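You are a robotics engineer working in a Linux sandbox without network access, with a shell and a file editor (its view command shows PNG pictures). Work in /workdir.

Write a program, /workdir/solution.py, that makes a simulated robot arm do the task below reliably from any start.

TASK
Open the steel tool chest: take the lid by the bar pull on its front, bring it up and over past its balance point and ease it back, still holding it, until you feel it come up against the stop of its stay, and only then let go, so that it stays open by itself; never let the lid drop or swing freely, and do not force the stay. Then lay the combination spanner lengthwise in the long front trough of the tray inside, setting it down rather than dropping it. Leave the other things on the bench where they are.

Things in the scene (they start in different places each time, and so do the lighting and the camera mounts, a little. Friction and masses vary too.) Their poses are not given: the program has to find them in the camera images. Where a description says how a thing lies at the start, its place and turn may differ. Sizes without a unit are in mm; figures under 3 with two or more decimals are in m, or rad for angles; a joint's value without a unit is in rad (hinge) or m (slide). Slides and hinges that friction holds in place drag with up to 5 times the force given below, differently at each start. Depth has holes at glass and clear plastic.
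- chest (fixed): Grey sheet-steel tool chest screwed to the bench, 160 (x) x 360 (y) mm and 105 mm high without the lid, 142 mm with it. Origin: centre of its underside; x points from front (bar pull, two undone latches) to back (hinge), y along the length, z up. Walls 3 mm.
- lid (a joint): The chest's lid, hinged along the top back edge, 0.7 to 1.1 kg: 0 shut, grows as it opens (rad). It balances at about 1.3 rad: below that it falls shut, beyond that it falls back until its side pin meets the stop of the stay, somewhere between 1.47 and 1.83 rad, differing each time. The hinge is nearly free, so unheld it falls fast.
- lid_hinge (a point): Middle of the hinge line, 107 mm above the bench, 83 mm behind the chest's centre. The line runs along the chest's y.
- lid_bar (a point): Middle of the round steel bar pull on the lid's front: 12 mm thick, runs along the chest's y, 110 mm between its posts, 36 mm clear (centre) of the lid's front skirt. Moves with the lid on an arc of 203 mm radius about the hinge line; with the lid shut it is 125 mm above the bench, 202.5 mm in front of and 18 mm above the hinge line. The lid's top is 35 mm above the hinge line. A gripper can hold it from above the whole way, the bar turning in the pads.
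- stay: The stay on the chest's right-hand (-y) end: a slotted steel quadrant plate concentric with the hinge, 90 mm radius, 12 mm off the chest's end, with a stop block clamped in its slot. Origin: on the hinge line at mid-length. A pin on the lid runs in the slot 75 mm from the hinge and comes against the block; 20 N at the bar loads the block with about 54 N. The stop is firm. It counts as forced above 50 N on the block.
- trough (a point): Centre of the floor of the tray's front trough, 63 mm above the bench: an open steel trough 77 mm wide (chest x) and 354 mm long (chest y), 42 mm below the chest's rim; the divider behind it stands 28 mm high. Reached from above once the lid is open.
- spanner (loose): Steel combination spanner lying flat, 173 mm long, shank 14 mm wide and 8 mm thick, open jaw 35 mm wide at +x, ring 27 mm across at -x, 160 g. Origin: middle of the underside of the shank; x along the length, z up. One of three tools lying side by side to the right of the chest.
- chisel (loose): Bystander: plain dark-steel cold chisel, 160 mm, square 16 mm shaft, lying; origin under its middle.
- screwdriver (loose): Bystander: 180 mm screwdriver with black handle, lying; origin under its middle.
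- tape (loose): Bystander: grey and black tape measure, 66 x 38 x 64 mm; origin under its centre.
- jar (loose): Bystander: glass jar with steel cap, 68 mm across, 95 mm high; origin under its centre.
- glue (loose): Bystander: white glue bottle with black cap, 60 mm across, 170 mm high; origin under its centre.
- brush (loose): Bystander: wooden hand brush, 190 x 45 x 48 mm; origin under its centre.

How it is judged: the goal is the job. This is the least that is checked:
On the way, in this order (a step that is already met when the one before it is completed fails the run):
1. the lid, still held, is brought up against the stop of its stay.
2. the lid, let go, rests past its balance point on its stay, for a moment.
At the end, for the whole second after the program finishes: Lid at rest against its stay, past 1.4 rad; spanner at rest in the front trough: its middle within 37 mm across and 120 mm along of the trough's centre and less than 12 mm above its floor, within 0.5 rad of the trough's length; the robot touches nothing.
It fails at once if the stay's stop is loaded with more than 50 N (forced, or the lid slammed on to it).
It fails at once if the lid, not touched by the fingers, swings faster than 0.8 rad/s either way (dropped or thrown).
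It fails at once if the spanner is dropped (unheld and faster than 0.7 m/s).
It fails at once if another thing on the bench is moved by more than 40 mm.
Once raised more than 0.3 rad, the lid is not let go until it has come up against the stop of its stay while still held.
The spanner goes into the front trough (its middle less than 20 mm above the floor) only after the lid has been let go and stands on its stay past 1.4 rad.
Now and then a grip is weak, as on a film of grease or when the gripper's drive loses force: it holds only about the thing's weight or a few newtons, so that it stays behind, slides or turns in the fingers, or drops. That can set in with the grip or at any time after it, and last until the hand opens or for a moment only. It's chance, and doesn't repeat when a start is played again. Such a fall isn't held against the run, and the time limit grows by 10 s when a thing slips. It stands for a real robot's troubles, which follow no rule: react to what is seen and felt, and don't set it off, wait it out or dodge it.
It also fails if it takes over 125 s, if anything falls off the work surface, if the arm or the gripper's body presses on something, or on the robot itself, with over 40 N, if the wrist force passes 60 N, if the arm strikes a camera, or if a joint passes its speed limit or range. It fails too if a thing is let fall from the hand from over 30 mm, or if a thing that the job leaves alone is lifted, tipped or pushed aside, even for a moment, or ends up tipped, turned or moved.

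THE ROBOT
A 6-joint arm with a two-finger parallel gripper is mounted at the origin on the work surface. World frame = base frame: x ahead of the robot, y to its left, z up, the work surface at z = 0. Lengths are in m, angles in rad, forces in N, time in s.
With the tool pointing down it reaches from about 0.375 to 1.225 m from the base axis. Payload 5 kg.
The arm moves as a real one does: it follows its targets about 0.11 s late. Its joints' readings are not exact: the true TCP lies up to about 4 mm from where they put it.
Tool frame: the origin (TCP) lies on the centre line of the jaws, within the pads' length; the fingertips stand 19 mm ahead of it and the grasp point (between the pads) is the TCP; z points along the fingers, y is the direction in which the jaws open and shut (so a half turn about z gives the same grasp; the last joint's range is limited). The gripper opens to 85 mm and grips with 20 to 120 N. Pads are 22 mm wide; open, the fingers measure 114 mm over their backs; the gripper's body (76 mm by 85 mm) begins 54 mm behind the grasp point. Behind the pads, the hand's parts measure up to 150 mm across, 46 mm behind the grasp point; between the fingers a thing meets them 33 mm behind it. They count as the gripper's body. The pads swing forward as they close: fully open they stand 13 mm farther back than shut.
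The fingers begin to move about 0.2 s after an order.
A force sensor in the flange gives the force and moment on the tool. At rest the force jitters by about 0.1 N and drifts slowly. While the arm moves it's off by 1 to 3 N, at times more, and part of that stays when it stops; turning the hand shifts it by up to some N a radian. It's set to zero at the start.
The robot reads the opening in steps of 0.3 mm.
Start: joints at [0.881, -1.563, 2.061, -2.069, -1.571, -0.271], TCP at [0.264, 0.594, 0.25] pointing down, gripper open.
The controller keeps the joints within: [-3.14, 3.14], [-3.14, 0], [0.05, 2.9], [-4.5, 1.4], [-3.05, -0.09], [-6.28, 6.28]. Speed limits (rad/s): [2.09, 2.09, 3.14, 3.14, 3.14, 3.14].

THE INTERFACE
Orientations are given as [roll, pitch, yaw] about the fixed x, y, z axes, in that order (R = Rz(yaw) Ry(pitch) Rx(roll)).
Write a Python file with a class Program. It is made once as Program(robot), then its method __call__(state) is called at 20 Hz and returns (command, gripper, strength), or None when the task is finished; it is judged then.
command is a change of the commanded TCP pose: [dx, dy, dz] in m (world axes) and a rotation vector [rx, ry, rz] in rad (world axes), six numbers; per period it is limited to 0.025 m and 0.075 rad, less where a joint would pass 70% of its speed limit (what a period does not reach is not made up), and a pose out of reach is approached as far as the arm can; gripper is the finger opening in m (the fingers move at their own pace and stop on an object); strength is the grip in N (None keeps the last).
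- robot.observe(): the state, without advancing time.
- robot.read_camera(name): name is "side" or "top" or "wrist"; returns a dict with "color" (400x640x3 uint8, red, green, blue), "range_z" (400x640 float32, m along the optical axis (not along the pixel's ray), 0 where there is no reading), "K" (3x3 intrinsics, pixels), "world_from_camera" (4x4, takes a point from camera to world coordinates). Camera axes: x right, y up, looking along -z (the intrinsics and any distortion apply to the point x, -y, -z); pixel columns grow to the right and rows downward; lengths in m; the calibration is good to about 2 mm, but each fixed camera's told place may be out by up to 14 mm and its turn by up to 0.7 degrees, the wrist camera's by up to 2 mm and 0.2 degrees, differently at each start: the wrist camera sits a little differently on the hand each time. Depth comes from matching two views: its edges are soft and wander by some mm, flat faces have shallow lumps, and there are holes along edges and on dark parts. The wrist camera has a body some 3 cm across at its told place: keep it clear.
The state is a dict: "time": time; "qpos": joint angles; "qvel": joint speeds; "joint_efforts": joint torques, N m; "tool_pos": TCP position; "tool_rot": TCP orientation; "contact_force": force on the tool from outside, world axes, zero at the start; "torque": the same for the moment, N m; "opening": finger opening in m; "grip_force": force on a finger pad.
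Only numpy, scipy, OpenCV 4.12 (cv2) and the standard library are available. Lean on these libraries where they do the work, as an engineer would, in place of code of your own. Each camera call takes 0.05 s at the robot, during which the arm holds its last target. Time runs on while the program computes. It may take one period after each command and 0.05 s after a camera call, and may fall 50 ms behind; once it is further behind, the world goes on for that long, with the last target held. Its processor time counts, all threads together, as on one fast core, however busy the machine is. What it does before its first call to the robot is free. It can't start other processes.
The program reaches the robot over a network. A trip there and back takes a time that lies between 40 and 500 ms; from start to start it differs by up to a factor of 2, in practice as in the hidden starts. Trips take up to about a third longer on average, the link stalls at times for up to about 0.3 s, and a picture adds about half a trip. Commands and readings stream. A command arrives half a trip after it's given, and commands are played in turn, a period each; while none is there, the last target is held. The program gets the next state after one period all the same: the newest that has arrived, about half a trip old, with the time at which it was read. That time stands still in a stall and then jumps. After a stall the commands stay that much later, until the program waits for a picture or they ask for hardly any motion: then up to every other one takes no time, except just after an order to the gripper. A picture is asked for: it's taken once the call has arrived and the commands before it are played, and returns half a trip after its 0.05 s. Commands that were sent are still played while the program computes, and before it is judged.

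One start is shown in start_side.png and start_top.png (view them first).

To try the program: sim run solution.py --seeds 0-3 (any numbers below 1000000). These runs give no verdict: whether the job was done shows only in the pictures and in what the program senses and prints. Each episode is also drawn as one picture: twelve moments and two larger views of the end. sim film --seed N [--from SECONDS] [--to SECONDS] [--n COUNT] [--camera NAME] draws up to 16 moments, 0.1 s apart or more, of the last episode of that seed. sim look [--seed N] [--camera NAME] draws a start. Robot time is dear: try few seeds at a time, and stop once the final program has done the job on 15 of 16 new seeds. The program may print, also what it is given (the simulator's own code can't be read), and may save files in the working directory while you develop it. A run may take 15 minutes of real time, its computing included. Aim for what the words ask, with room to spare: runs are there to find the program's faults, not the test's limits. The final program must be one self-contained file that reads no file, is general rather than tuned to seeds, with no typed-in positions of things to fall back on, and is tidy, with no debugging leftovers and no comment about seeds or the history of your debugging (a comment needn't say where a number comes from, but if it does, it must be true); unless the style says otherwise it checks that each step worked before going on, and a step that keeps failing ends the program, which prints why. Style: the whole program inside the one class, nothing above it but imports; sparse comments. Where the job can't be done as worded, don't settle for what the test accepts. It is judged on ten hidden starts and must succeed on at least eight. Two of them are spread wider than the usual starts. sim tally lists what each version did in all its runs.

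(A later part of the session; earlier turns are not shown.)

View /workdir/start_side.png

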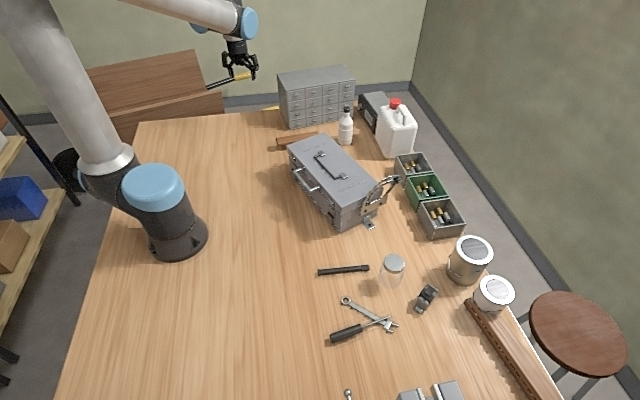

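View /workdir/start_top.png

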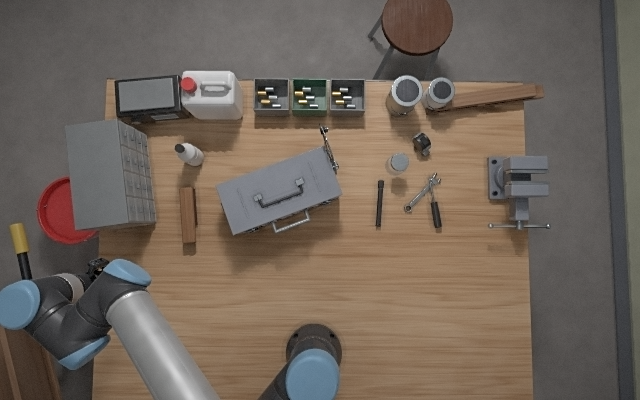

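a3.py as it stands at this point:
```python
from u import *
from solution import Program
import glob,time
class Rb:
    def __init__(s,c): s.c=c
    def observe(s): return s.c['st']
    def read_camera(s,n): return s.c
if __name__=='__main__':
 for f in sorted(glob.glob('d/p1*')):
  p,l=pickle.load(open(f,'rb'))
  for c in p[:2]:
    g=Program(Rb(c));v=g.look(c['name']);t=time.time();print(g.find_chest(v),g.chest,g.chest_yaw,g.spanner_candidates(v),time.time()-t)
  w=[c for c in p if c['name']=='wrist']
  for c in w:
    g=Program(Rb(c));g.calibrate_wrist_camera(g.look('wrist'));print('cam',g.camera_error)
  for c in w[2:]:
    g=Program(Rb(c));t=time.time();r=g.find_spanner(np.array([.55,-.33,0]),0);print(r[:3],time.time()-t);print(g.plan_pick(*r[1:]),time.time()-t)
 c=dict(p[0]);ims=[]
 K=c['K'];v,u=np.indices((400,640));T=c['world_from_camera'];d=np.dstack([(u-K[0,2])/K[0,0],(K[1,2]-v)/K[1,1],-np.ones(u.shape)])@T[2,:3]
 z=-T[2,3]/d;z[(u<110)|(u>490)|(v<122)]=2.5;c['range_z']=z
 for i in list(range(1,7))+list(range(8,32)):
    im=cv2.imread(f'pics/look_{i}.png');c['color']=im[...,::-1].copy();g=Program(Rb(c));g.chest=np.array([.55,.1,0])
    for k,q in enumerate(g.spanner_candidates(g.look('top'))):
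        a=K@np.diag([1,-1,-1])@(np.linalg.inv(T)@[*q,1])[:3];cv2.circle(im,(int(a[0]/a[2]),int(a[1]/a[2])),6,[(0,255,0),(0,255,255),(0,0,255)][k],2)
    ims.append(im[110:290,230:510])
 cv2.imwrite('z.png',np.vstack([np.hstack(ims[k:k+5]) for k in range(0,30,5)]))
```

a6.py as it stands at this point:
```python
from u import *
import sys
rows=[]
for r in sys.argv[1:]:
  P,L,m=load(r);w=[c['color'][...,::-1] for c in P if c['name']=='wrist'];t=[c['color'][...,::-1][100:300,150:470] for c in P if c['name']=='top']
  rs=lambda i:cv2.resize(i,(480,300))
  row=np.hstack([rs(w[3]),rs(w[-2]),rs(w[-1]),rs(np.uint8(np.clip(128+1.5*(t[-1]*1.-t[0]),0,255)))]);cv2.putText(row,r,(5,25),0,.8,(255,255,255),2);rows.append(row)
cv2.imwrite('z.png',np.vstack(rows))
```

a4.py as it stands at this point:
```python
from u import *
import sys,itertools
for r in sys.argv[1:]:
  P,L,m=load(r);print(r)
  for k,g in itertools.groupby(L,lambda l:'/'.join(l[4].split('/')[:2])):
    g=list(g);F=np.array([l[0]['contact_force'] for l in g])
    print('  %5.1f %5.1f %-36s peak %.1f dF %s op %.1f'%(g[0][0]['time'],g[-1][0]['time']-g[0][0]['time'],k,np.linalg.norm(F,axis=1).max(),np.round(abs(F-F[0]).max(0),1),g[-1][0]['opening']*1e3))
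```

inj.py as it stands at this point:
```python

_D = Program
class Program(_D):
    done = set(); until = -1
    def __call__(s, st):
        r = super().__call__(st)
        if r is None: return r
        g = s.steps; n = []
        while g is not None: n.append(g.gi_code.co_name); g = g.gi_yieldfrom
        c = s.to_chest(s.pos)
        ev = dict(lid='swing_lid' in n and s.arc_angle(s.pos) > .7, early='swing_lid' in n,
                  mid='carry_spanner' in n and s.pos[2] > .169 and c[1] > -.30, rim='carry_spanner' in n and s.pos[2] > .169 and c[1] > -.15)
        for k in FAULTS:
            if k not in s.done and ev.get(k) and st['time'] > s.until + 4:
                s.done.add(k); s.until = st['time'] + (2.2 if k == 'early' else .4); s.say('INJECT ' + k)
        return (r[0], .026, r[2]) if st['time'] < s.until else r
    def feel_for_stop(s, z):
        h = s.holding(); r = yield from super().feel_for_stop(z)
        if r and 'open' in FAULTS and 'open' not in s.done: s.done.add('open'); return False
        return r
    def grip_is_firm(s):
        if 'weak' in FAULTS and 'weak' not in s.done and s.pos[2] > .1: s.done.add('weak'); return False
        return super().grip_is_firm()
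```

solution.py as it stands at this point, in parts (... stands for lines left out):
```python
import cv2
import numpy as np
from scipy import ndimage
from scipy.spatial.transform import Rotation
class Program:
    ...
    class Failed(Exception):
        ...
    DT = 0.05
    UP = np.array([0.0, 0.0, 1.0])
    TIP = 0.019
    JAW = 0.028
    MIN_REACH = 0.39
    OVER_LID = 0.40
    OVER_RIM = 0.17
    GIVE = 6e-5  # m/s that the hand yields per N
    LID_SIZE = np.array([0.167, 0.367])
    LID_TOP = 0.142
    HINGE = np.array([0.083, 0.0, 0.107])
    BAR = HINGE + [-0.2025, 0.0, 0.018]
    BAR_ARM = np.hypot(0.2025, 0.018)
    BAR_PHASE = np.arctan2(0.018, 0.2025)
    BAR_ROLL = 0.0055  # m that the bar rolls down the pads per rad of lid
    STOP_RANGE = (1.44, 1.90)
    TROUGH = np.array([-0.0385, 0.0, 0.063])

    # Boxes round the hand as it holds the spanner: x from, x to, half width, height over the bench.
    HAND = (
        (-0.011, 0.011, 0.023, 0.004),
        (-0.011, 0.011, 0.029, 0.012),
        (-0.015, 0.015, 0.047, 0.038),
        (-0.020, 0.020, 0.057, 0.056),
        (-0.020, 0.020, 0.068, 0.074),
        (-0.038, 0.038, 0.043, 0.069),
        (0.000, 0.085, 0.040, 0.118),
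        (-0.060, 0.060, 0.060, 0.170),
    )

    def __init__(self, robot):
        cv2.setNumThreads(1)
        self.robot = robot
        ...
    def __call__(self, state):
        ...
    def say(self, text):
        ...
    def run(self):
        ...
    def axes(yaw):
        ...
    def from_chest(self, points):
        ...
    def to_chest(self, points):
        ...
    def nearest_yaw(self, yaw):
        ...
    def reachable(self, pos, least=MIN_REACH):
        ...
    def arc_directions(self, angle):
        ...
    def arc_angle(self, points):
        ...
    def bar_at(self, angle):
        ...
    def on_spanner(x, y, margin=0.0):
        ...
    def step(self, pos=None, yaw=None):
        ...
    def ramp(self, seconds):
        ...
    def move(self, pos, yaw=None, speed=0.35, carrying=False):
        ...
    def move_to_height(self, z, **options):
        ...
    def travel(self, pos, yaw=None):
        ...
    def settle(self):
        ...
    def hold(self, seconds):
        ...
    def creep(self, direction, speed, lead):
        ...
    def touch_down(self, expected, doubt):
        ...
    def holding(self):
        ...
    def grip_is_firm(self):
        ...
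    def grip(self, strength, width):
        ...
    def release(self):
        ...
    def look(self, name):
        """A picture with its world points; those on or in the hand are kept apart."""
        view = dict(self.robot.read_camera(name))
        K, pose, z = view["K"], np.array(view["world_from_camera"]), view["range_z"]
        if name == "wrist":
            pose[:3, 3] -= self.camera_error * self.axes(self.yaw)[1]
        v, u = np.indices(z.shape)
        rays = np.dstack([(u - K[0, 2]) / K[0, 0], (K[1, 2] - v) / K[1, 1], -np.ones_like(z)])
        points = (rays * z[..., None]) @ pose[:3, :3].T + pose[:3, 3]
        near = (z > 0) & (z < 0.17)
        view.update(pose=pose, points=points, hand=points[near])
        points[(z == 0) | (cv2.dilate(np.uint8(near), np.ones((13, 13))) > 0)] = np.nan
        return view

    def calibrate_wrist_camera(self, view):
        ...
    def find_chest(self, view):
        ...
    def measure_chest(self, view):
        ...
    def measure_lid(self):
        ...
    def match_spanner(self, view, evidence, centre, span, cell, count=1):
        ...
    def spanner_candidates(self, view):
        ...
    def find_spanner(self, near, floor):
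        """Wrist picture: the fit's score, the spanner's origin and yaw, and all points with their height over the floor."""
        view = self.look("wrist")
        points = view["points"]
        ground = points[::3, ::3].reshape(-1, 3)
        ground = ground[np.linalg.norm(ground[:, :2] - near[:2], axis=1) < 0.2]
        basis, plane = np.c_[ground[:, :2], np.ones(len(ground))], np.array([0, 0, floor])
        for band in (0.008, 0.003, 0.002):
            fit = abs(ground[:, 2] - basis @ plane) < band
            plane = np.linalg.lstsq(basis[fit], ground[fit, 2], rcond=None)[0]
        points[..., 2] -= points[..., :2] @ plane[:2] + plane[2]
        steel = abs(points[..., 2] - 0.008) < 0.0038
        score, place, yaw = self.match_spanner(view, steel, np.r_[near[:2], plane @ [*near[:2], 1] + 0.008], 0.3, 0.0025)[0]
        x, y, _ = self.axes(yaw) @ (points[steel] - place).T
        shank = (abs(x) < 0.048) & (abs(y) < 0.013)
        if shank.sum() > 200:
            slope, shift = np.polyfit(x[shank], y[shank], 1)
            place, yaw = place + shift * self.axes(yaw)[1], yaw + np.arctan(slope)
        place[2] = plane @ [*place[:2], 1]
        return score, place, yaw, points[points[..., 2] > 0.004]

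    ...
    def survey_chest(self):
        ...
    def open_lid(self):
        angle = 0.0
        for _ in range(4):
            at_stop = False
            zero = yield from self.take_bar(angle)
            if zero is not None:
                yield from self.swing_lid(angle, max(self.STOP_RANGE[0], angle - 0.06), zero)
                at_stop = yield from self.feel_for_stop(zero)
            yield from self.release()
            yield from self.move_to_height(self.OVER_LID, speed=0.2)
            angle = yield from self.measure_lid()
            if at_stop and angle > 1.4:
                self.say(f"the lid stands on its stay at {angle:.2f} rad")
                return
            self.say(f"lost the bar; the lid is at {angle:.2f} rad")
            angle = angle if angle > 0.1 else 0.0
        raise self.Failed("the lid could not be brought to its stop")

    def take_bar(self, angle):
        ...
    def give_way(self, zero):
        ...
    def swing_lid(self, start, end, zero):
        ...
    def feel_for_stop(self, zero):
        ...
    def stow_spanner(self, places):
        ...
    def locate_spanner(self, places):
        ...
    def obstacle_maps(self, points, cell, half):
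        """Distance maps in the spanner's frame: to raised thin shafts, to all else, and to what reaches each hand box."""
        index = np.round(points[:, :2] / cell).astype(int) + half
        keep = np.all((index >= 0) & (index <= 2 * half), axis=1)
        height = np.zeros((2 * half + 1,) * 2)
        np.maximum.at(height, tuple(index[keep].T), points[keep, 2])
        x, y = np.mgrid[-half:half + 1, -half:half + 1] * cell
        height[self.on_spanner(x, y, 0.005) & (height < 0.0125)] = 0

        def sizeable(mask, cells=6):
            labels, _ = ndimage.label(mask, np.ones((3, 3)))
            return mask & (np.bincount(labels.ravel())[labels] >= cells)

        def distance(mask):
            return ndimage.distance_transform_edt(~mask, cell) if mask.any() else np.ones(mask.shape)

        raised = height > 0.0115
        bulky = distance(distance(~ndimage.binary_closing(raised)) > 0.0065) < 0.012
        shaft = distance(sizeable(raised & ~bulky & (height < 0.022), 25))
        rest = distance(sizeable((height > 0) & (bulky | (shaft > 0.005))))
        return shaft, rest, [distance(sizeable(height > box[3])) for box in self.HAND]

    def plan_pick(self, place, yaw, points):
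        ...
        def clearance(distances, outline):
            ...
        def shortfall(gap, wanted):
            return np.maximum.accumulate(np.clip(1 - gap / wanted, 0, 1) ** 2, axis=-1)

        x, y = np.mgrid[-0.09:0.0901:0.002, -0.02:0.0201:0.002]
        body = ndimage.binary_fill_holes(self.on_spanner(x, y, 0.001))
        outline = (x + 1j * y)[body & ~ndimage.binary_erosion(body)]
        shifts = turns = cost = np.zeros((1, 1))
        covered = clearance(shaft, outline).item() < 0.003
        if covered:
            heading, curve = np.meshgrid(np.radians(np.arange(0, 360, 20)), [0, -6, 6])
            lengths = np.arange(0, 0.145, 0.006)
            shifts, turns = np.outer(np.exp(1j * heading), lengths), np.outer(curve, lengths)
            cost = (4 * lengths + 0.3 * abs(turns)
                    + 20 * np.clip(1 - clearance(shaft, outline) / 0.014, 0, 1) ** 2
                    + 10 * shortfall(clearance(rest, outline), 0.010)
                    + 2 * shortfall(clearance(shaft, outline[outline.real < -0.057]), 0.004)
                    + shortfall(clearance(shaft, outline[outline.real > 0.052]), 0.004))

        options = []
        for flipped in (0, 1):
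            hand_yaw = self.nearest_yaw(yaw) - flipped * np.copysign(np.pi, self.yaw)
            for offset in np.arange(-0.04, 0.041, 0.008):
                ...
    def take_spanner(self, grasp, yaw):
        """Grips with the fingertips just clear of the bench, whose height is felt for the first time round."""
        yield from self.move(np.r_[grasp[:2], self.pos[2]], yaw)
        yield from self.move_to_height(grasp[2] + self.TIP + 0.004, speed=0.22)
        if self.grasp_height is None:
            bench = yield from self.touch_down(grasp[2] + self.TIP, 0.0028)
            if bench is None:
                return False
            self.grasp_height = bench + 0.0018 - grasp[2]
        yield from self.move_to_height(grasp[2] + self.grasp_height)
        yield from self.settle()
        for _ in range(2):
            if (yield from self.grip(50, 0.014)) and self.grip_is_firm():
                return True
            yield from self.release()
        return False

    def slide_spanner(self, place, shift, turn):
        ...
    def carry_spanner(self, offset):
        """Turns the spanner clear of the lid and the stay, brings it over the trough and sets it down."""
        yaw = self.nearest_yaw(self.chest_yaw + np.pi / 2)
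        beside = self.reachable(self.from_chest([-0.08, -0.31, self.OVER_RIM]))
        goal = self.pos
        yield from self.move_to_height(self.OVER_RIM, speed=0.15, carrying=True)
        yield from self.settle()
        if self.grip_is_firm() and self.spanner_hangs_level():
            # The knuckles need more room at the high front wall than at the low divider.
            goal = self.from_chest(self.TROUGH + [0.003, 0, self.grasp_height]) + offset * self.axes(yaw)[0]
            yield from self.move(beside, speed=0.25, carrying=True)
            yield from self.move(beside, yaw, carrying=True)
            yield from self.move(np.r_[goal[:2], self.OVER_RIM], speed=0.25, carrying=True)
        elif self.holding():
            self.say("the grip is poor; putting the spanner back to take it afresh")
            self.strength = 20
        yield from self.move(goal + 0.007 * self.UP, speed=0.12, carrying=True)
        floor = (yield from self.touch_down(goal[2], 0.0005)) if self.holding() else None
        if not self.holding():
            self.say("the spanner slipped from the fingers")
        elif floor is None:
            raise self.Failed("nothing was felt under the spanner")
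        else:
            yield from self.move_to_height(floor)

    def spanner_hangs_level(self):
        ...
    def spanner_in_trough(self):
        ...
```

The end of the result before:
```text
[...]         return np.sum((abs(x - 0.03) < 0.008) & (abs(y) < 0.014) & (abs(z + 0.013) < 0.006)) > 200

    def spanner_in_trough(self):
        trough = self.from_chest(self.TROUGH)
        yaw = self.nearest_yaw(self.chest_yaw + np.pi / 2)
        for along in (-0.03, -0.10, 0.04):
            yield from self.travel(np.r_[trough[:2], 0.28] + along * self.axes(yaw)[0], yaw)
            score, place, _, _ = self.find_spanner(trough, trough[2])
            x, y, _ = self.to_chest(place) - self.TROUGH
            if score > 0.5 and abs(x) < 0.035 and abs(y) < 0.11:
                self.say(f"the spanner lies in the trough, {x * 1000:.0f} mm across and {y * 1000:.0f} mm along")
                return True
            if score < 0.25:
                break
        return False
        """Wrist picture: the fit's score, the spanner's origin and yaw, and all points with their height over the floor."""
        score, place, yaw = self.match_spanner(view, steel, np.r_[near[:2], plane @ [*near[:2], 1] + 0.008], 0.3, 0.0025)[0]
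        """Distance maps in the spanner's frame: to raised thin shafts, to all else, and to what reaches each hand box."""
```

```bash
cd /workdir; cat > a8.py <<'E'
from a3 import *
import sys
from scipy import ndimage
def scene(r):
  P,L,m=load(r);w=[c for c in P if c['name']=='wrist'];R=[]
  for c in w[2:4]:
    g=Program(Rb(c));g.calibrate_wrist_camera(g.look('wrist'));R.append(g.find_spanner(g.pos,0))
  return g,R[1][1],R[1][2],np.vstack([R[1][3],R[0][3][R[0][3][:,2]>.03]]),w
if __name__=='__main__':
  g,p,yaw,pts,w=scene('34921');q=(pts-[*p[:2],0])@g.axes(yaw).T
  H=np.zeros((400,400));i=np.round(q[:,:2]/.001).astype(int)+200;k=((i>=0)&(i<400)).all(1);np.maximum.at(H,tuple(i[k].T),q[k,2])
  im=cv2.applyColorMap(np.uint8(np.clip(cv2.dilate(H,np.ones((2,2)))/.11,0,1)*255),cv2.COLORMAP_TURBO)
  j=q[(abs(q[:,2]-.095)<.003)&(np.hypot(q[:,0],q[:,1])<.15)];print('cap',j.min(0),j.max(0),j.mean(0))
  # hand profile from several pictures
  Z=np.array([c['range_z'] for r in '34921 22055 2239'.split() for c in load(r)[0] if c['name']=='wrist'][:4]);Z[Z==0]=np.nan;c=dict(w[3]);z=np.nan_to_num(np.nanmedian(Z,0));z[~ndimage.binary_erosion(z<.17,iterations=2)]=0;c['range_z']=z
  g=Program(Rb(c));x,y,z=g.axes(g.yaw)@(g.look('wrist')['hand']-g.pos).T;hp=np.zeros((400,640,3),np.uint8)
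  for k in range(-70,80,10): cv2.line(hp,(320+4*k,0),(320+4*k,400),(60,60,60));cv2.line(hp,(0,310-4*k),(640,310-4*k),(60,60,60));cv2.putText(hp,str(k),(0,310-4*k),0,.4,(255,255,255));cv2.putText(hp,str(k),(312+4*k,398),0,.4,(255,255,255))
  hp[np.clip(310-z*4e3,0,399).astype(int),np.clip(320+y*4e3,0,639).astype(int)]=cv2.applyColorMap(np.uint8(np.clip((x+.02)/.06,0,1)*255),cv2.COLORMAP_TURBO)[:,0]
  cv2.imwrite('z.png',np.hstack([w[3]['color'][...,::-1],im,hp]))
E
python3 a8.py 2>&1 | grep -v -i warn
```

View /workdir/z.png

```text
  Z=np.array([c['range_z'] for r in '34921 22055 2239'.split() for c in load(r)[0] if c['name']=='wrist'][:4]);Z[Z==0]=np.nan;c=dict(w[3]);z=np.nan_to_num(np.nanmedian(Z,0));z[~ndimage.binary_erosion(z<.17,iterations=2)]=0;c['range_z']=z
cap [-0.0221 -0.1033  0.092 ] [ 0.0368 -0.0455  0.0975] [ 0.0077 -0.0736  0.0949]
```

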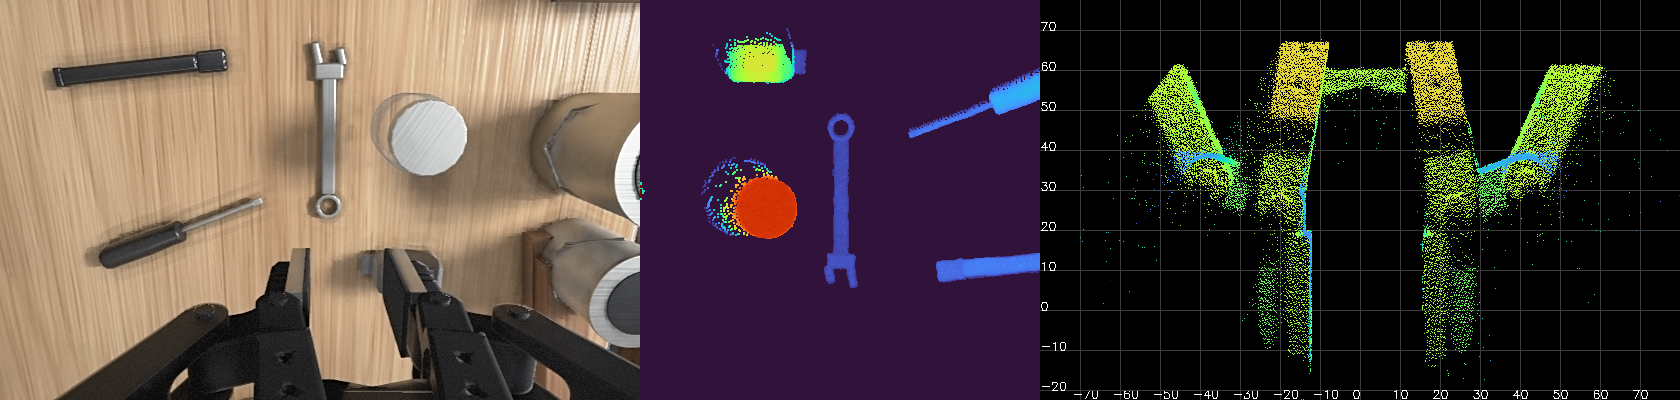

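```bash
cd /workdir; python3 - <<'E'
s=open('solution.py').read()
def rep(a,b):
    global s
    assert s.count(a)==1,a
    s=s.replace(a,b)
rep('''        (-0.015, 0.015, 0.047, 0.038),
        (-0.020, 0.020, 0.057, 0.056),
        (-0.020, 0.020, 0.068, 0.074),
        (-0.038, 0.038, 0.043, 0.069),
''','''        (-0.014, 0.014, 0.047, 0.038),
        (-0.014, 0.014, 0.057, 0.056),
        (-0.014, 0.014, 0.068, 0.074),
        (-0.020, 0.020, 0.030, 0.056),
        (-0.026, 0.026, 0.043, 0.069),
        (-0.038, 0.038, 0.032, 0.069),
''')
rep("    TROUGH = np.array([-0.0385, 0.0, 0.063])\n","    TROUGH = np.array([-0.0385, 0.0, 0.063])\n    JAR_TOP = 0.095\n")
rep('''        points[(z == 0) | (cv2''','''        smeared = z > 1.02 * cv2.erode(np.where(z > 0, z, z.max()), np.ones((3, 3)))
        points[(z == 0) | smeared | (cv2''')
rep('''        return shaft, rest, [distance(sizeable(height > box[3])) for box in self.HAND]
''','''        # The jar's glass gives no depth and is wider than its cap.
        glass = np.maximum(distance(sizeable(abs(height - self.JAR_TOP) < 0.004, 100)) - 0.003, 0)
        boxes = [np.minimum(distance(sizeable(height > box[3])), glass if box[3] < self.JAR_TOP else 1)
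                 for box in self.HAND]
        return shaft, np.minimum(rest, glass), boxes
''')
rep("np.arange(-0.04, 0.041, 0.008)","np.arange(-0.048, 0.041, 0.008)")
rep('''"""Wrist picture: the fit's score, the spanner's origin and yaw, and all points with their height over the floor."""''','''"""From a wrist picture: the fit's score, the spanner's origin and yaw, and the points above the floor."""''')
rep('''        score, place, yaw = self.match_spanner(view, steel, np.r_[near[:2], plane @ [*near[:2], 1] + 0.008], 0.3, 0.0025)[0]
''','''        centre = np.r_[near[:2], plane @ [*near[:2], 1] + 0.008]
        score, place, yaw = self.match_spanner(view, steel, centre, 0.3, 0.0025)[0]
''')
rep("to raised thin shafts, to all else, and to what reaches each hand box.","to thin raised shafts, to all else, to what reaches each hand box.")
rep("whose height is felt for the first time round.","whose height the first try finds by touch.")
rep('''            self.say(f"lost the bar; the lid''','''            self.say(f"lost the bar; the lid''')
open('solution.py','w').write(s)
E
python3 - <<'E' 2>&1 | grep -vi warn
from a8 import *
for r in '34921 40217 21270 34794 2239 22055 35356 19011 40993 29968 2123 99426 17869'.split():
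  try:
    g,p,yaw,pts,w=scene(r);print(r,g.plan_pick(p,yaw,pts))
  except Exception as e: print(r,repr(e))
E
sed -i "s/2.2 if k == 'early' else .4/2.2 if k in ('early', 'lid') else .4/; s/return (r\[0\], .026,/return (r[0], .06 if 'swing_lid' in n else .026,/" inj.py
(cat solution.py dbg.py inj.py; echo "FAULTS=['lid']") > dev.py; sim run dev.py --seeds 44 | grep -v -e cand; python3 a6.py 34921; python3 a4.py 34921
```

View /workdir/z.png

```text
34921 (np.float64(-0.048), np.float64(1.5808493888638335), None)
40217 (np.float64(0.024000000000000007), np.float64(0.11927403473059384), None)
21270 (np.float64(0.039999999999999994), np.float64(-2.4844737516176787), None)
34794 (np.float64(-0.024), np.float64(1.0130236287868186), (array([-0.0536,  0.1006,  0.    ]), np.float64(0.684)))
2239 (np.float64(0.0), np.float64(1.277845881479105), (array([ 0.0213, -0.0496,  0.    ]), np.float64(0.0)))
22055 (np.float64(-0.04), np.float64(1.679851950581526), (array([ 0.0131, -0.1193,  0.    ]), np.float64(0.0)))
35356 (np.float64(0.008), np.float64(0.9252170397298176), None)
19011 (np.float64(0.0), np.float64(1.6813983244254294), None)
40993 (np.float64(0.0), np.float64(1.2343169161270389), (array([-0.0064,  0.0168,  0.    ]), np.float64(0.0)))
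29968 (np.float64(0.0), np.float64(2.356194490192345), (array([-0.0042,  0.0478,  0.    ]), np.float64(0.0)))
2123 (np.float64(0.016), np.float64(1.3579662986976766), (array([ 0.0333, -0.0136,  0.    ]), np.float64(0.0)))
99426 (np.float64(0.0), np.float64(1.4060190259604068), (array([ 0.0278, -0.0229,  0.    ]), np.float64(0.0)))
17869 (np.float64(0.0), np.float64(2.2879629602842284), None)
seed 44: ran (73.48 s, 0.44 s of it while the program computed)
  peaks (forces smoothed over 0.04 s; joint_speed as a share of its limit): {'wrist_N': 13.15, 'joint_speed': 0.37}
  printed:
    d/r_34921.pkl
      9.0 s:   bar cam 1.5 shift -0.5 f [ 2.1 -0.8 -1.9]
     12.7 s: INJECT lid
     15.8 s:   WEAK 5 g 0.0 op 0.0
     18.5 s: lost the bar; the lid is at 0.03 rad
     23.9 s:   bar cam 1.5 shift 0.0 f [ 1.6  0.2 -0.6]
     39.1 s: felt the stop at 1.53 rad, pushing 9.7 N
     41.5 s: the lid stands on its stay at 1.51 rad
     44.3 s:   fit 0.90 [ 0.6174 -0.289   0.0001] 1.58 (0.08s)
     45.9 s:   fit 0.91 [ 0.6173 -0.2915  0.0001] 1.57 (0.07s)
     45.9 s:   plan -0.048 1.57 None (0.05s)
     55.2 s:   touch -0.7
    level 1664 [-0.0139 -0.0128 -0.012 ]
     68.1 s:   touch 0.1
     71.1 s:   fit 0.81 [0.5442 0.1567 0.0631] 1.96 (0.09s)
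     71.1 s: the spanner lies in the trough, 3 mm across and 1 mm along
seed 44 drawn, picture: /workdir/pics/film_25_44.png
1 run
34921
    0.0   3.9 survey_chest/travel                  peak 4.6 dF [3.9 4.3 2.2] op 28.0
    3.9   5.0 open_lid/take_bar                    peak 22.6 dF [11.9  5.1 16.7] op 11.2
    9.0   7.1 open_lid/swing_lid                   peak 16.6 dF [16.   2.7  6.5] op 0.0
   16.1   0.6 open_lid/release                     peak 3.3 dF [0.5 0.8 0.4] op 25.8
   16.8   0.6 open_lid/move_to_height              peak 4.1 dF [1.3 1.1 2.1] op 28.0
   17.5   0.9 open_lid/measure_lid                 peak 4.8 dF [2.2 3.1 1.7] op 28.0
   18.5   5.3 open_lid/take_bar                    peak 5.9 dF [3.8 1.8 1.8] op 11.2
   23.9   7.9 open_lid/swing_lid                   peak 16.3 dF [14.8  4.6  8.7] op 11.2
   31.8   7.3 open_lid/feel_for_stop               peak 13.6 dF [6.5 4.3 4.2] op 11.2
   39.1   0.6 open_lid/release                     peak 14.0 dF [9.1 3.  5.4] op 19.3
   39.8   0.6 open_lid/move_to_height              peak 3.8 dF [1.6 1.1 2.4] op 28.0
   40.4   1.0 open_lid/measure_lid                 peak 4.6 dF [2.2 1.7 2.3] op 28.0
   41.5   4.4 stow_spanner/locate_spanner          peak 5.3 dF [2.6 3.  2.9] op 28.0
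   45.9  10.8 stow_spanner/take_spanner            peak 17.3 dF [ 4.   3.4 15.6] op 12.0
   56.8  11.6 stow_spanner/carry_spanner           peak 6.1 dF [2.6 2.7 5.9] op 12.0
   68.5   0.6 stow_spanner/release                 peak 6.4 dF [1.8 0.4 5.3] op 22.8
   69.1   1.2 stow_spanner/move_to_height          peak 4.6 dF [2.2 1.3 2.6] op 28.0
   70.3   0.8 stow_spanner/spanner_in_trough       peak 3.1 dF [1.7 1.1 1.2] op 28.0
   71.1   0.0                                      peak 2.1 dF [0. 0. 0.] op 28.0
```

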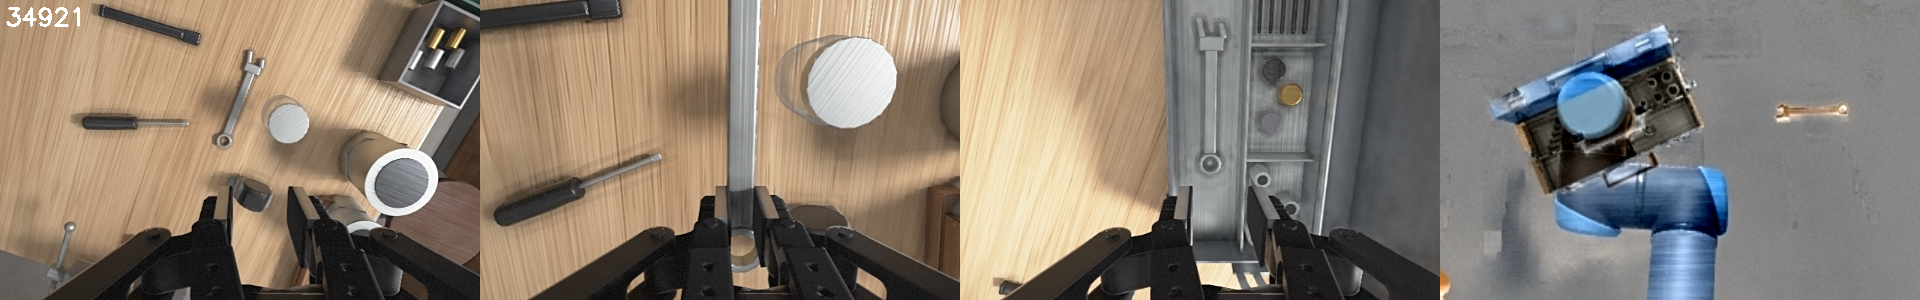

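```bash
cd /workdir; sed -i 's/\[-0.08, -0.31, self.OVER_RIM\]/[-0.08, -0.32 - abs(offset), self.OVER_RIM]/' solution.py; awk 'length>120' solution.py; sim run solution.py --seeds 1000-1007 | tee f1.txt
```

```text
seed 1000: ran (70.85 s, 0.24 s of it while the program computed)
  peaks (forces smoothed over 0.04 s; joint_speed as a share of its limit): {'wrist_N': 11.41, 'joint_speed': 0.37}
  printed:
     33.2 s: felt the stop at 1.67 rad, pushing 10.5 N
     35.8 s: the lid stands on its stay at 1.64 rad
     68.9 s: the spanner lies in the trough, 2 mm across and -0 mm along
seed 1001: ran (57.72 s, 0.23 s of it while the program computed)
  peaks (forces smoothed over 0.04 s; joint_speed as a share of its limit): {'wrist_N': 16.23, 'joint_speed': 0.36}
  printed:
     23.3 s: felt the stop at 1.50 rad, pushing 11.3 N
     25.8 s: the lid stands on its stay at 1.49 rad
     55.7 s: the spanner lies in the trough, 3 mm across and 1 mm along
seed 1002: ran (60.33 s, 0.24 s of it while the program computed)
  peaks (forces smoothed over 0.04 s; joint_speed as a share of its limit): {'wrist_N': 19.09, 'joint_speed': 0.35}
  printed:
     28.5 s: felt the stop at 1.60 rad, pushing 8.8 N
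     30.7 s: the lid stands on its stay at 1.58 rad
     58.6 s: the spanner lies in the trough, 3 mm across and -0 mm along
seed 1003: ran (69.45 s, 0.23 s of it while the program computed)
  peaks (forces smoothed over 0.04 s; joint_speed as a share of its limit): {'wrist_N': 15.26, 'joint_speed': 0.38}
  printed:
     38.6 s: felt the stop at 1.74 rad, pushing 9.4 N
     41.1 s: the lid stands on its stay at 1.72 rad
     67.5 s: the spanner lies in the trough, 3 mm across and -1 mm along
seed 1004: ran (72.23 s, 0.13 s of it while the program computed)
  peaks (forces smoothed over 0.04 s; joint_speed as a share of its limit): {'wrist_N': 20.36, 'joint_speed': 0.38}
  printed:
     36.1 s: felt the stop at 1.69 rad, pushing 9.9 N
     38.6 s: the lid stands on its stay at 1.67 rad
     70.4 s: the spanner lies in the trough, 3 mm across and -0 mm along
seed 1005: ran (70.47 s, 0.22 s of it while the program computed)
  peaks (forces smoothed over 0.04 s; joint_speed as a share of its limit): {'wrist_N': 18.89, 'joint_speed': 0.36}
  printed:
     39.8 s: felt the stop at 1.77 rad, pushing 8.1 N
     42.4 s: the lid stands on its stay at 1.75 rad
     68.6 s: the spanner lies in the trough, 3 mm across and -1 mm along
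seed 1006: ran (70.28 s, 0.15 s of it while the program computed)
  peaks (forces smoothed over 0.04 s; joint_speed as a share of its limit): {'wrist_N': 11.0, 'joint_speed': 0.36}
  printed:
     38.9 s: felt the stop at 1.76 rad, pushing 9.5 N
     41.4 s: the lid stands on its stay at 1.74 rad
     68.4 s: the spanner lies in the trough, 3 mm across and 2 mm along
seed 1007: ran (67.35 s, 0.26 s of it while the program computed)
  peaks (forces smoothed over 0.04 s; joint_speed as a share of its limit): {'wrist_N': 15.47, 'joint_speed': 0.37}
  printed:
     34.1 s: felt the stop at 1.68 rad, pushing 8.9 N
     36.6 s: the lid stands on its stay at 1.66 rad
     65.5 s: the spanner lies in the trough, 2 mm across and 2 mm along
seed 1000 drawn, picture: /workdir/pics/film_33_1000.png
seed 1001 drawn, picture: /workdir/pics/film_33_1001.png
seed 1002 drawn, picture: /workdir/pics/film_33_1002.png
seed 1003 drawn, picture: /workdir/pics/film_33_1003.png
seed 1004 drawn, picture: /workdir/pics/film_33_1004.png
seed 1005 drawn, picture: /workdir/pics/film_33_1005.png
seed 1006 drawn, picture: /workdir/pics/film_33_1006.png
seed 1007 drawn, picture: /workdir/pics/film_33_1007.png
8 run
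```

```bash
cd /workdir; sim run solution.py --seeds 1008-1015 | tee f2.txt | grep -v drawn
rm -f L.txt; for s in $(seq 1000 1015); do echo $s $(sim look --seed $s --camera top | cut -d' ' -f2) $(cat f1.txt f2.txt | grep "seed $s drawn" | awk '{print $NF}') >> L.txt; done
python3 - <<'E'
import cv2,numpy as np
I=[]
for l in open('L.txt'):
  s,a,b=l.split();a=cv2.imread(a);f=cv2.imread(b);e=f[675:,600:];w=f[675:,:600]
  a=cv2.resize(a,(720,450))[:,60:660]
  M=np.eye(2,3,dtype=np.float32);mask=np.zeros((450,600),np.uint8);mask[:140]=1;mask[:,480:]=1
  _,M=cv2.findTransformECC(cv2.cvtColor(e,6),cv2.cvtColor(a,6),M,cv2.MOTION_AFFINE,(3,50,1e-5),mask);a=cv2.warpAffine(a,M,(600,450),flags=cv2.INTER_LINEAR|cv2.WARP_INVERSE_MAP)
  d=np.uint8(np.clip(128+1.5*(e*1.-a),0,255))[110:335,90:520]
  i=np.hstack([cv2.resize(w,(300,225)),d]);cv2.putText(i,s,(5,22),0,.7,(0,0,0),2);I.append(i)
cv2.imwrite('z.png',np.vstack([np.hstack(I[k:k+2]) for k in range(0,16,2)]))
E
```

View /workdir/z.png

```text
seed 1008: ran (82.03 s, 0.21 s of it while the program computed)
  peaks (forces smoothed over 0.04 s; joint_speed as a share of its limit): {'wrist_N': 20.22, 'joint_speed': 0.37}
  printed:
     44.8 s: felt the stop at 1.82 rad, pushing 8.9 N
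     47.4 s: the lid stands on its stay at 1.80 rad
     80.2 s: the spanner lies in the trough, 3 mm across and 1 mm along
seed 1009: ran (68.5 s, 0.28 s of it while the program computed)
  peaks (forces smoothed over 0.04 s; joint_speed as a share of its limit): {'wrist_N': 11.83, 'joint_speed': 0.36}
  printed:
     39.3 s: felt the stop at 1.77 rad, pushing 8.1 N
     41.7 s: the lid stands on its stay at 1.75 rad
     66.8 s: the spanner lies in the trough, 2 mm across and -0 mm along
seed 1010: ran (80.3 s, 0.25 s of it while the program computed)
  peaks (forces smoothed over 0.04 s; joint_speed as a share of its limit): {'wrist_N': 16.31, 'joint_speed': 0.37}
  printed:
     43.1 s: felt the stop at 1.78 rad, pushing 10.2 N
     45.9 s: the lid stands on its stay at 1.75 rad
     78.2 s: the spanner lies in the trough, 3 mm across and -1 mm along
seed 1011: ran (58.48 s, 0.22 s of it while the program computed)
  peaks (forces smoothed over 0.04 s; joint_speed as a share of its limit): {'wrist_N': 12.85, 'joint_speed': 0.36}
  printed:
     24.8 s: felt the stop at 1.51 rad, pushing 10.6 N
     27.3 s: the lid stands on its stay at 1.49 rad
     56.3 s: the spanner lies in the trough, 3 mm across and 2 mm along
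seed 1012: ran (67.54 s, 0.23 s of it while the program computed)
  peaks (forces smoothed over 0.04 s; joint_speed as a share of its limit): {'wrist_N': 11.9, 'joint_speed': 0.37}
  printed:
     31.7 s: felt the stop at 1.65 rad, pushing 10.2 N
     34.1 s: the lid stands on its stay at 1.63 rad
     65.6 s: the spanner lies in the trough, 2 mm across and -1 mm along
seed 1013: ran (74.3 s, 0.2 s of it while the program computed)
  peaks (forces smoothed over 0.04 s; joint_speed as a share of its limit): {'wrist_N': 14.02, 'joint_speed': 0.34}
  printed:
     39.5 s: felt the stop at 1.73 rad, pushing 10.6 N
     42.2 s: the lid stands on its stay at 1.71 rad
     72.3 s: the spanner lies in the trough, 3 mm across and -1 mm along
seed 1014: ran (67.71 s, 0.26 s of it while the program computed)
  peaks (forces smoothed over 0.04 s; joint_speed as a share of its limit): {'wrist_N': 13.97, 'joint_speed': 0.39}
  printed:
     32.8 s: felt the stop at 1.66 rad, pushing 10.7 N
     35.4 s: the lid stands on its stay at 1.63 rad
     65.8 s: the spanner lies in the trough, 2 mm across and -1 mm along
seed 1015: ran (48.81 s, 0.23 s of it while the program computed)
  peaks (forces smoothed over 0.04 s; joint_speed as a share of its limit): {'wrist_N': 13.03, 'joint_speed': 0.36}
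  printed:
     20.3 s: felt the stop at 1.49 rad, pushing 9.2 N
     22.4 s: the lid stands on its stay at 1.47 rad
     47.1 s: the spanner lies in the trough, 3 mm across and -0 mm along
8 run
```

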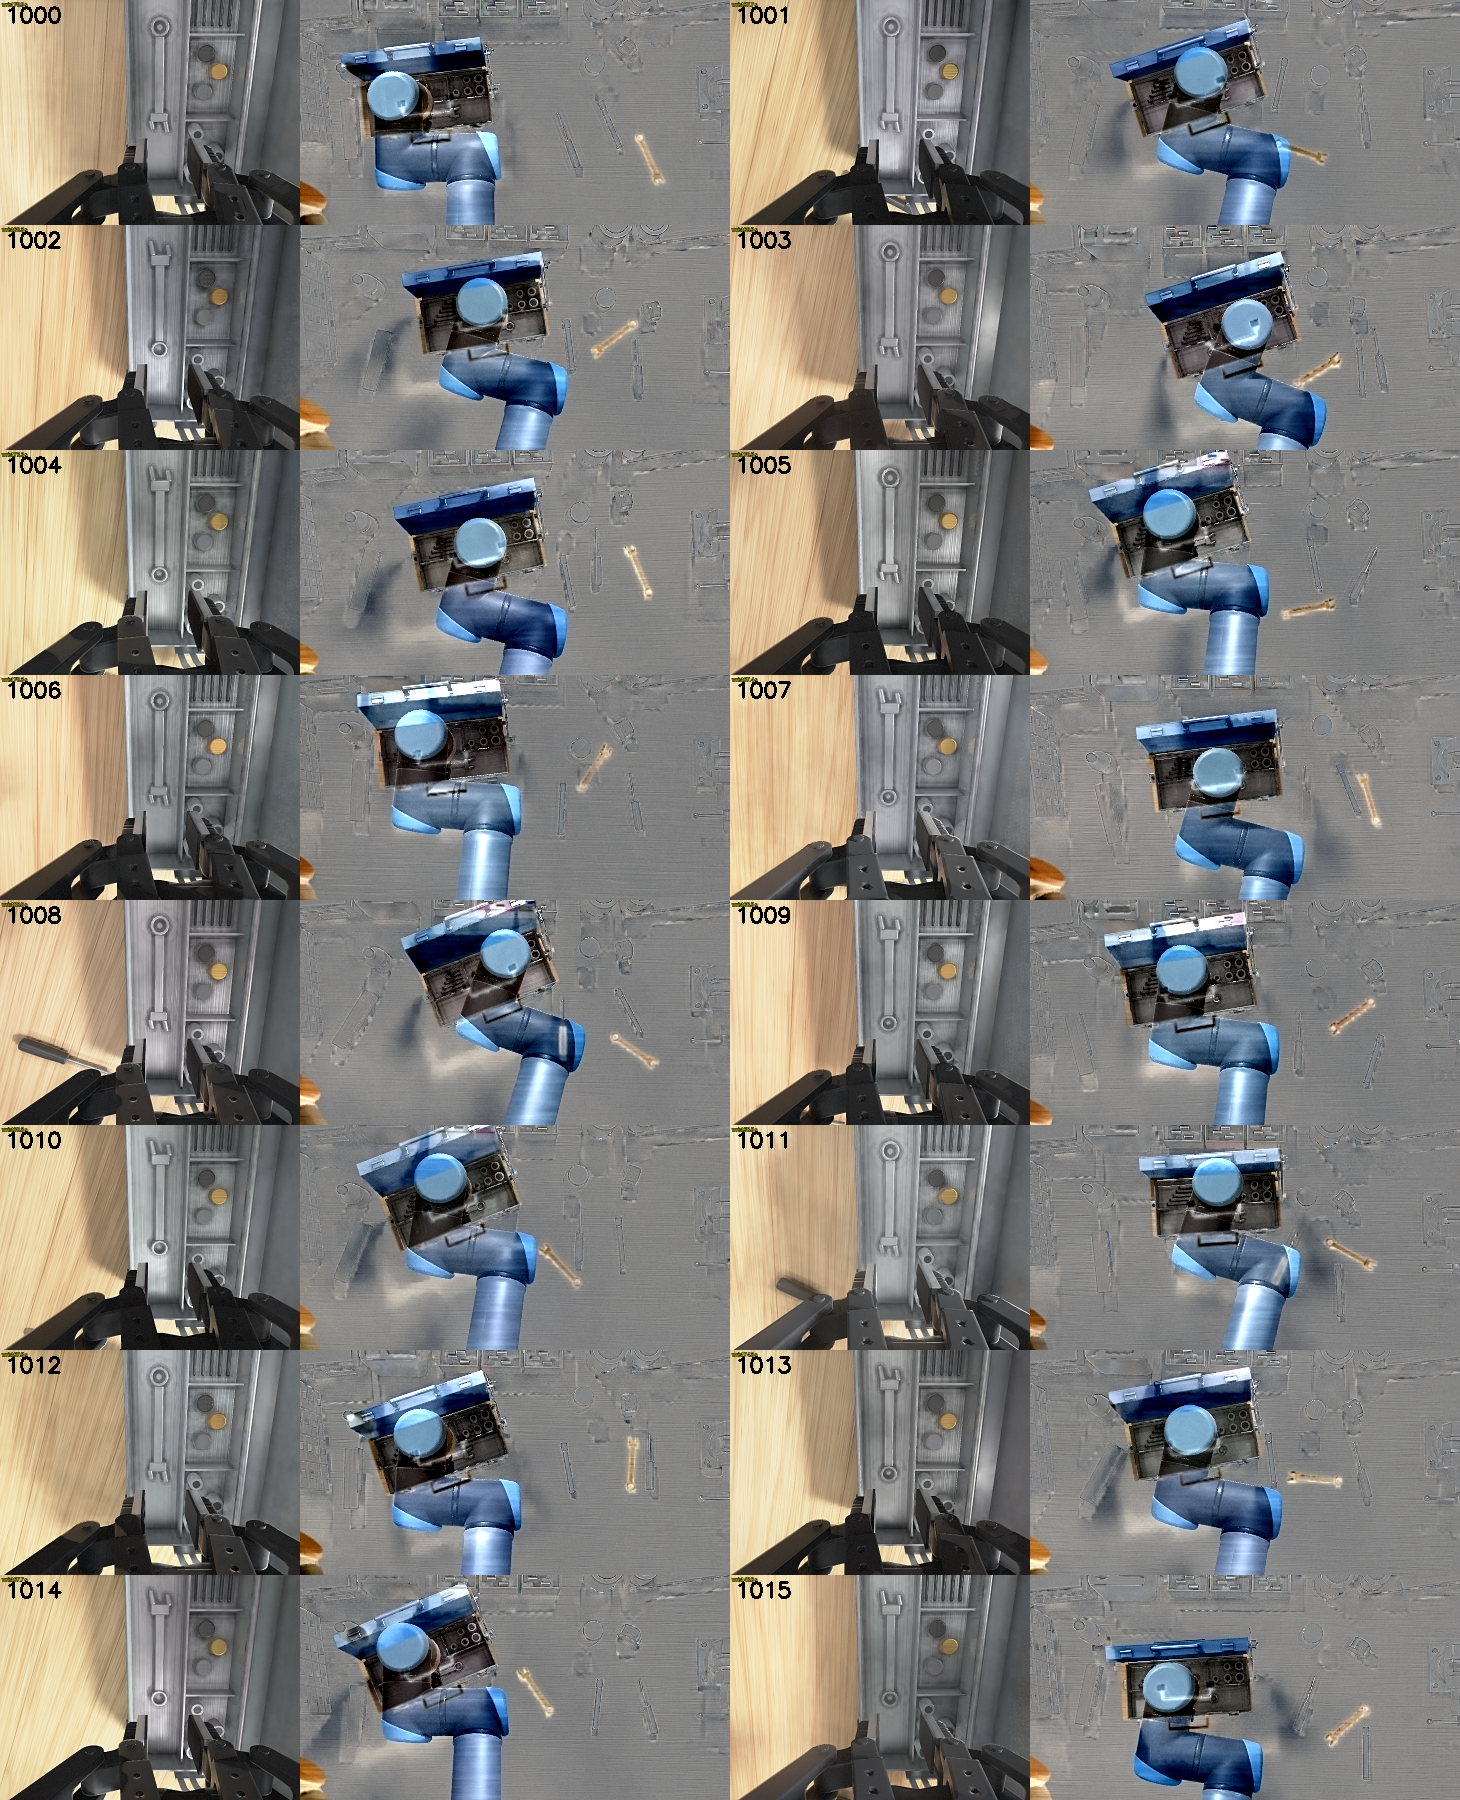

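```bash
cd /workdir; sim tally | tail -15; grep -nE "seed|pickle|open\(|debug" solution.py; grep -nE "^[^ ]" solution.py; wc -l solution.py; rm -rf d dev.py dbg.py inj.py base.py e1.py p0.py p1.py a?.py u.py z*.png L.txt o.txt f?.txt __pycache__; ls
```

```text
version 1, p0.py: 1 runs, on seeds 1; peak wrist force 0 N, highest fall 0 mm, largest shift of a thing to be left alone 0 mm
version 2, p1.py: 2 runs, on seeds 1,8; peak wrist force 2 N, highest fall 0 mm, largest shift of a thing to be left alone 0 mm
version 3, dev.py: 1 runs, on seeds 1; peak wrist force 27 N, highest fall 0 mm, largest shift of a thing to be left alone 0 mm
version 4, dev.py: 2 runs, on seeds 0-1; peak wrist force 36 N, highest fall 0 mm, largest shift of a thing to be left alone 0 mm
version 5, dev.py: 4 runs, on seeds 2-5; peak wrist force 43 N, highest fall 0 mm, largest shift of a thing to be left alone 0 mm
version 6, dev.py: 6 runs, on seeds 6-11; peak wrist force 20 N, highest fall 0 mm, largest shift of a thing to be left alone 0 mm
version 7, dev.py: 5 runs, on seeds 47,56,73,79,83; peak wrist force 24 N, highest fall 0 mm, largest shift of a thing to be left alone 0 mm
version 8, dev.py: 1 runs, on seeds 3; peak wrist force 12 N, highest fall 54 mm, largest shift of a thing to be left alone 0 mm
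version 9, dev.py: 1 runs, on seeds 5; peak wrist force 16 N, highest fall 57 mm, largest shift of a thing to be left alone 0 mm
version 10, dev.py: 1 runs, on seeds 44; peak wrist force 26 N, highest fall 0 mm, largest shift of a thing to be left alone 0 mm
version 11, dev.py: 1 runs, on seeds 44; peak wrist force 13 N, highest fall 0 mm, largest shift of a thing to be left alone 0 mm
version 12, solution.py as it stands: 16 runs, on seeds 1000-1015; peak wrist force 20 N, highest fall 0 mm, largest shift of a thing to be left alone 0 mm
1:import cv2
2:import numpy as np
3:from scipy import ndimage
4:from scipy.spatial.transform import Rotation
7:class Program:
637 solution.py
pics
solution.py
start_side.png
start_top.png
```

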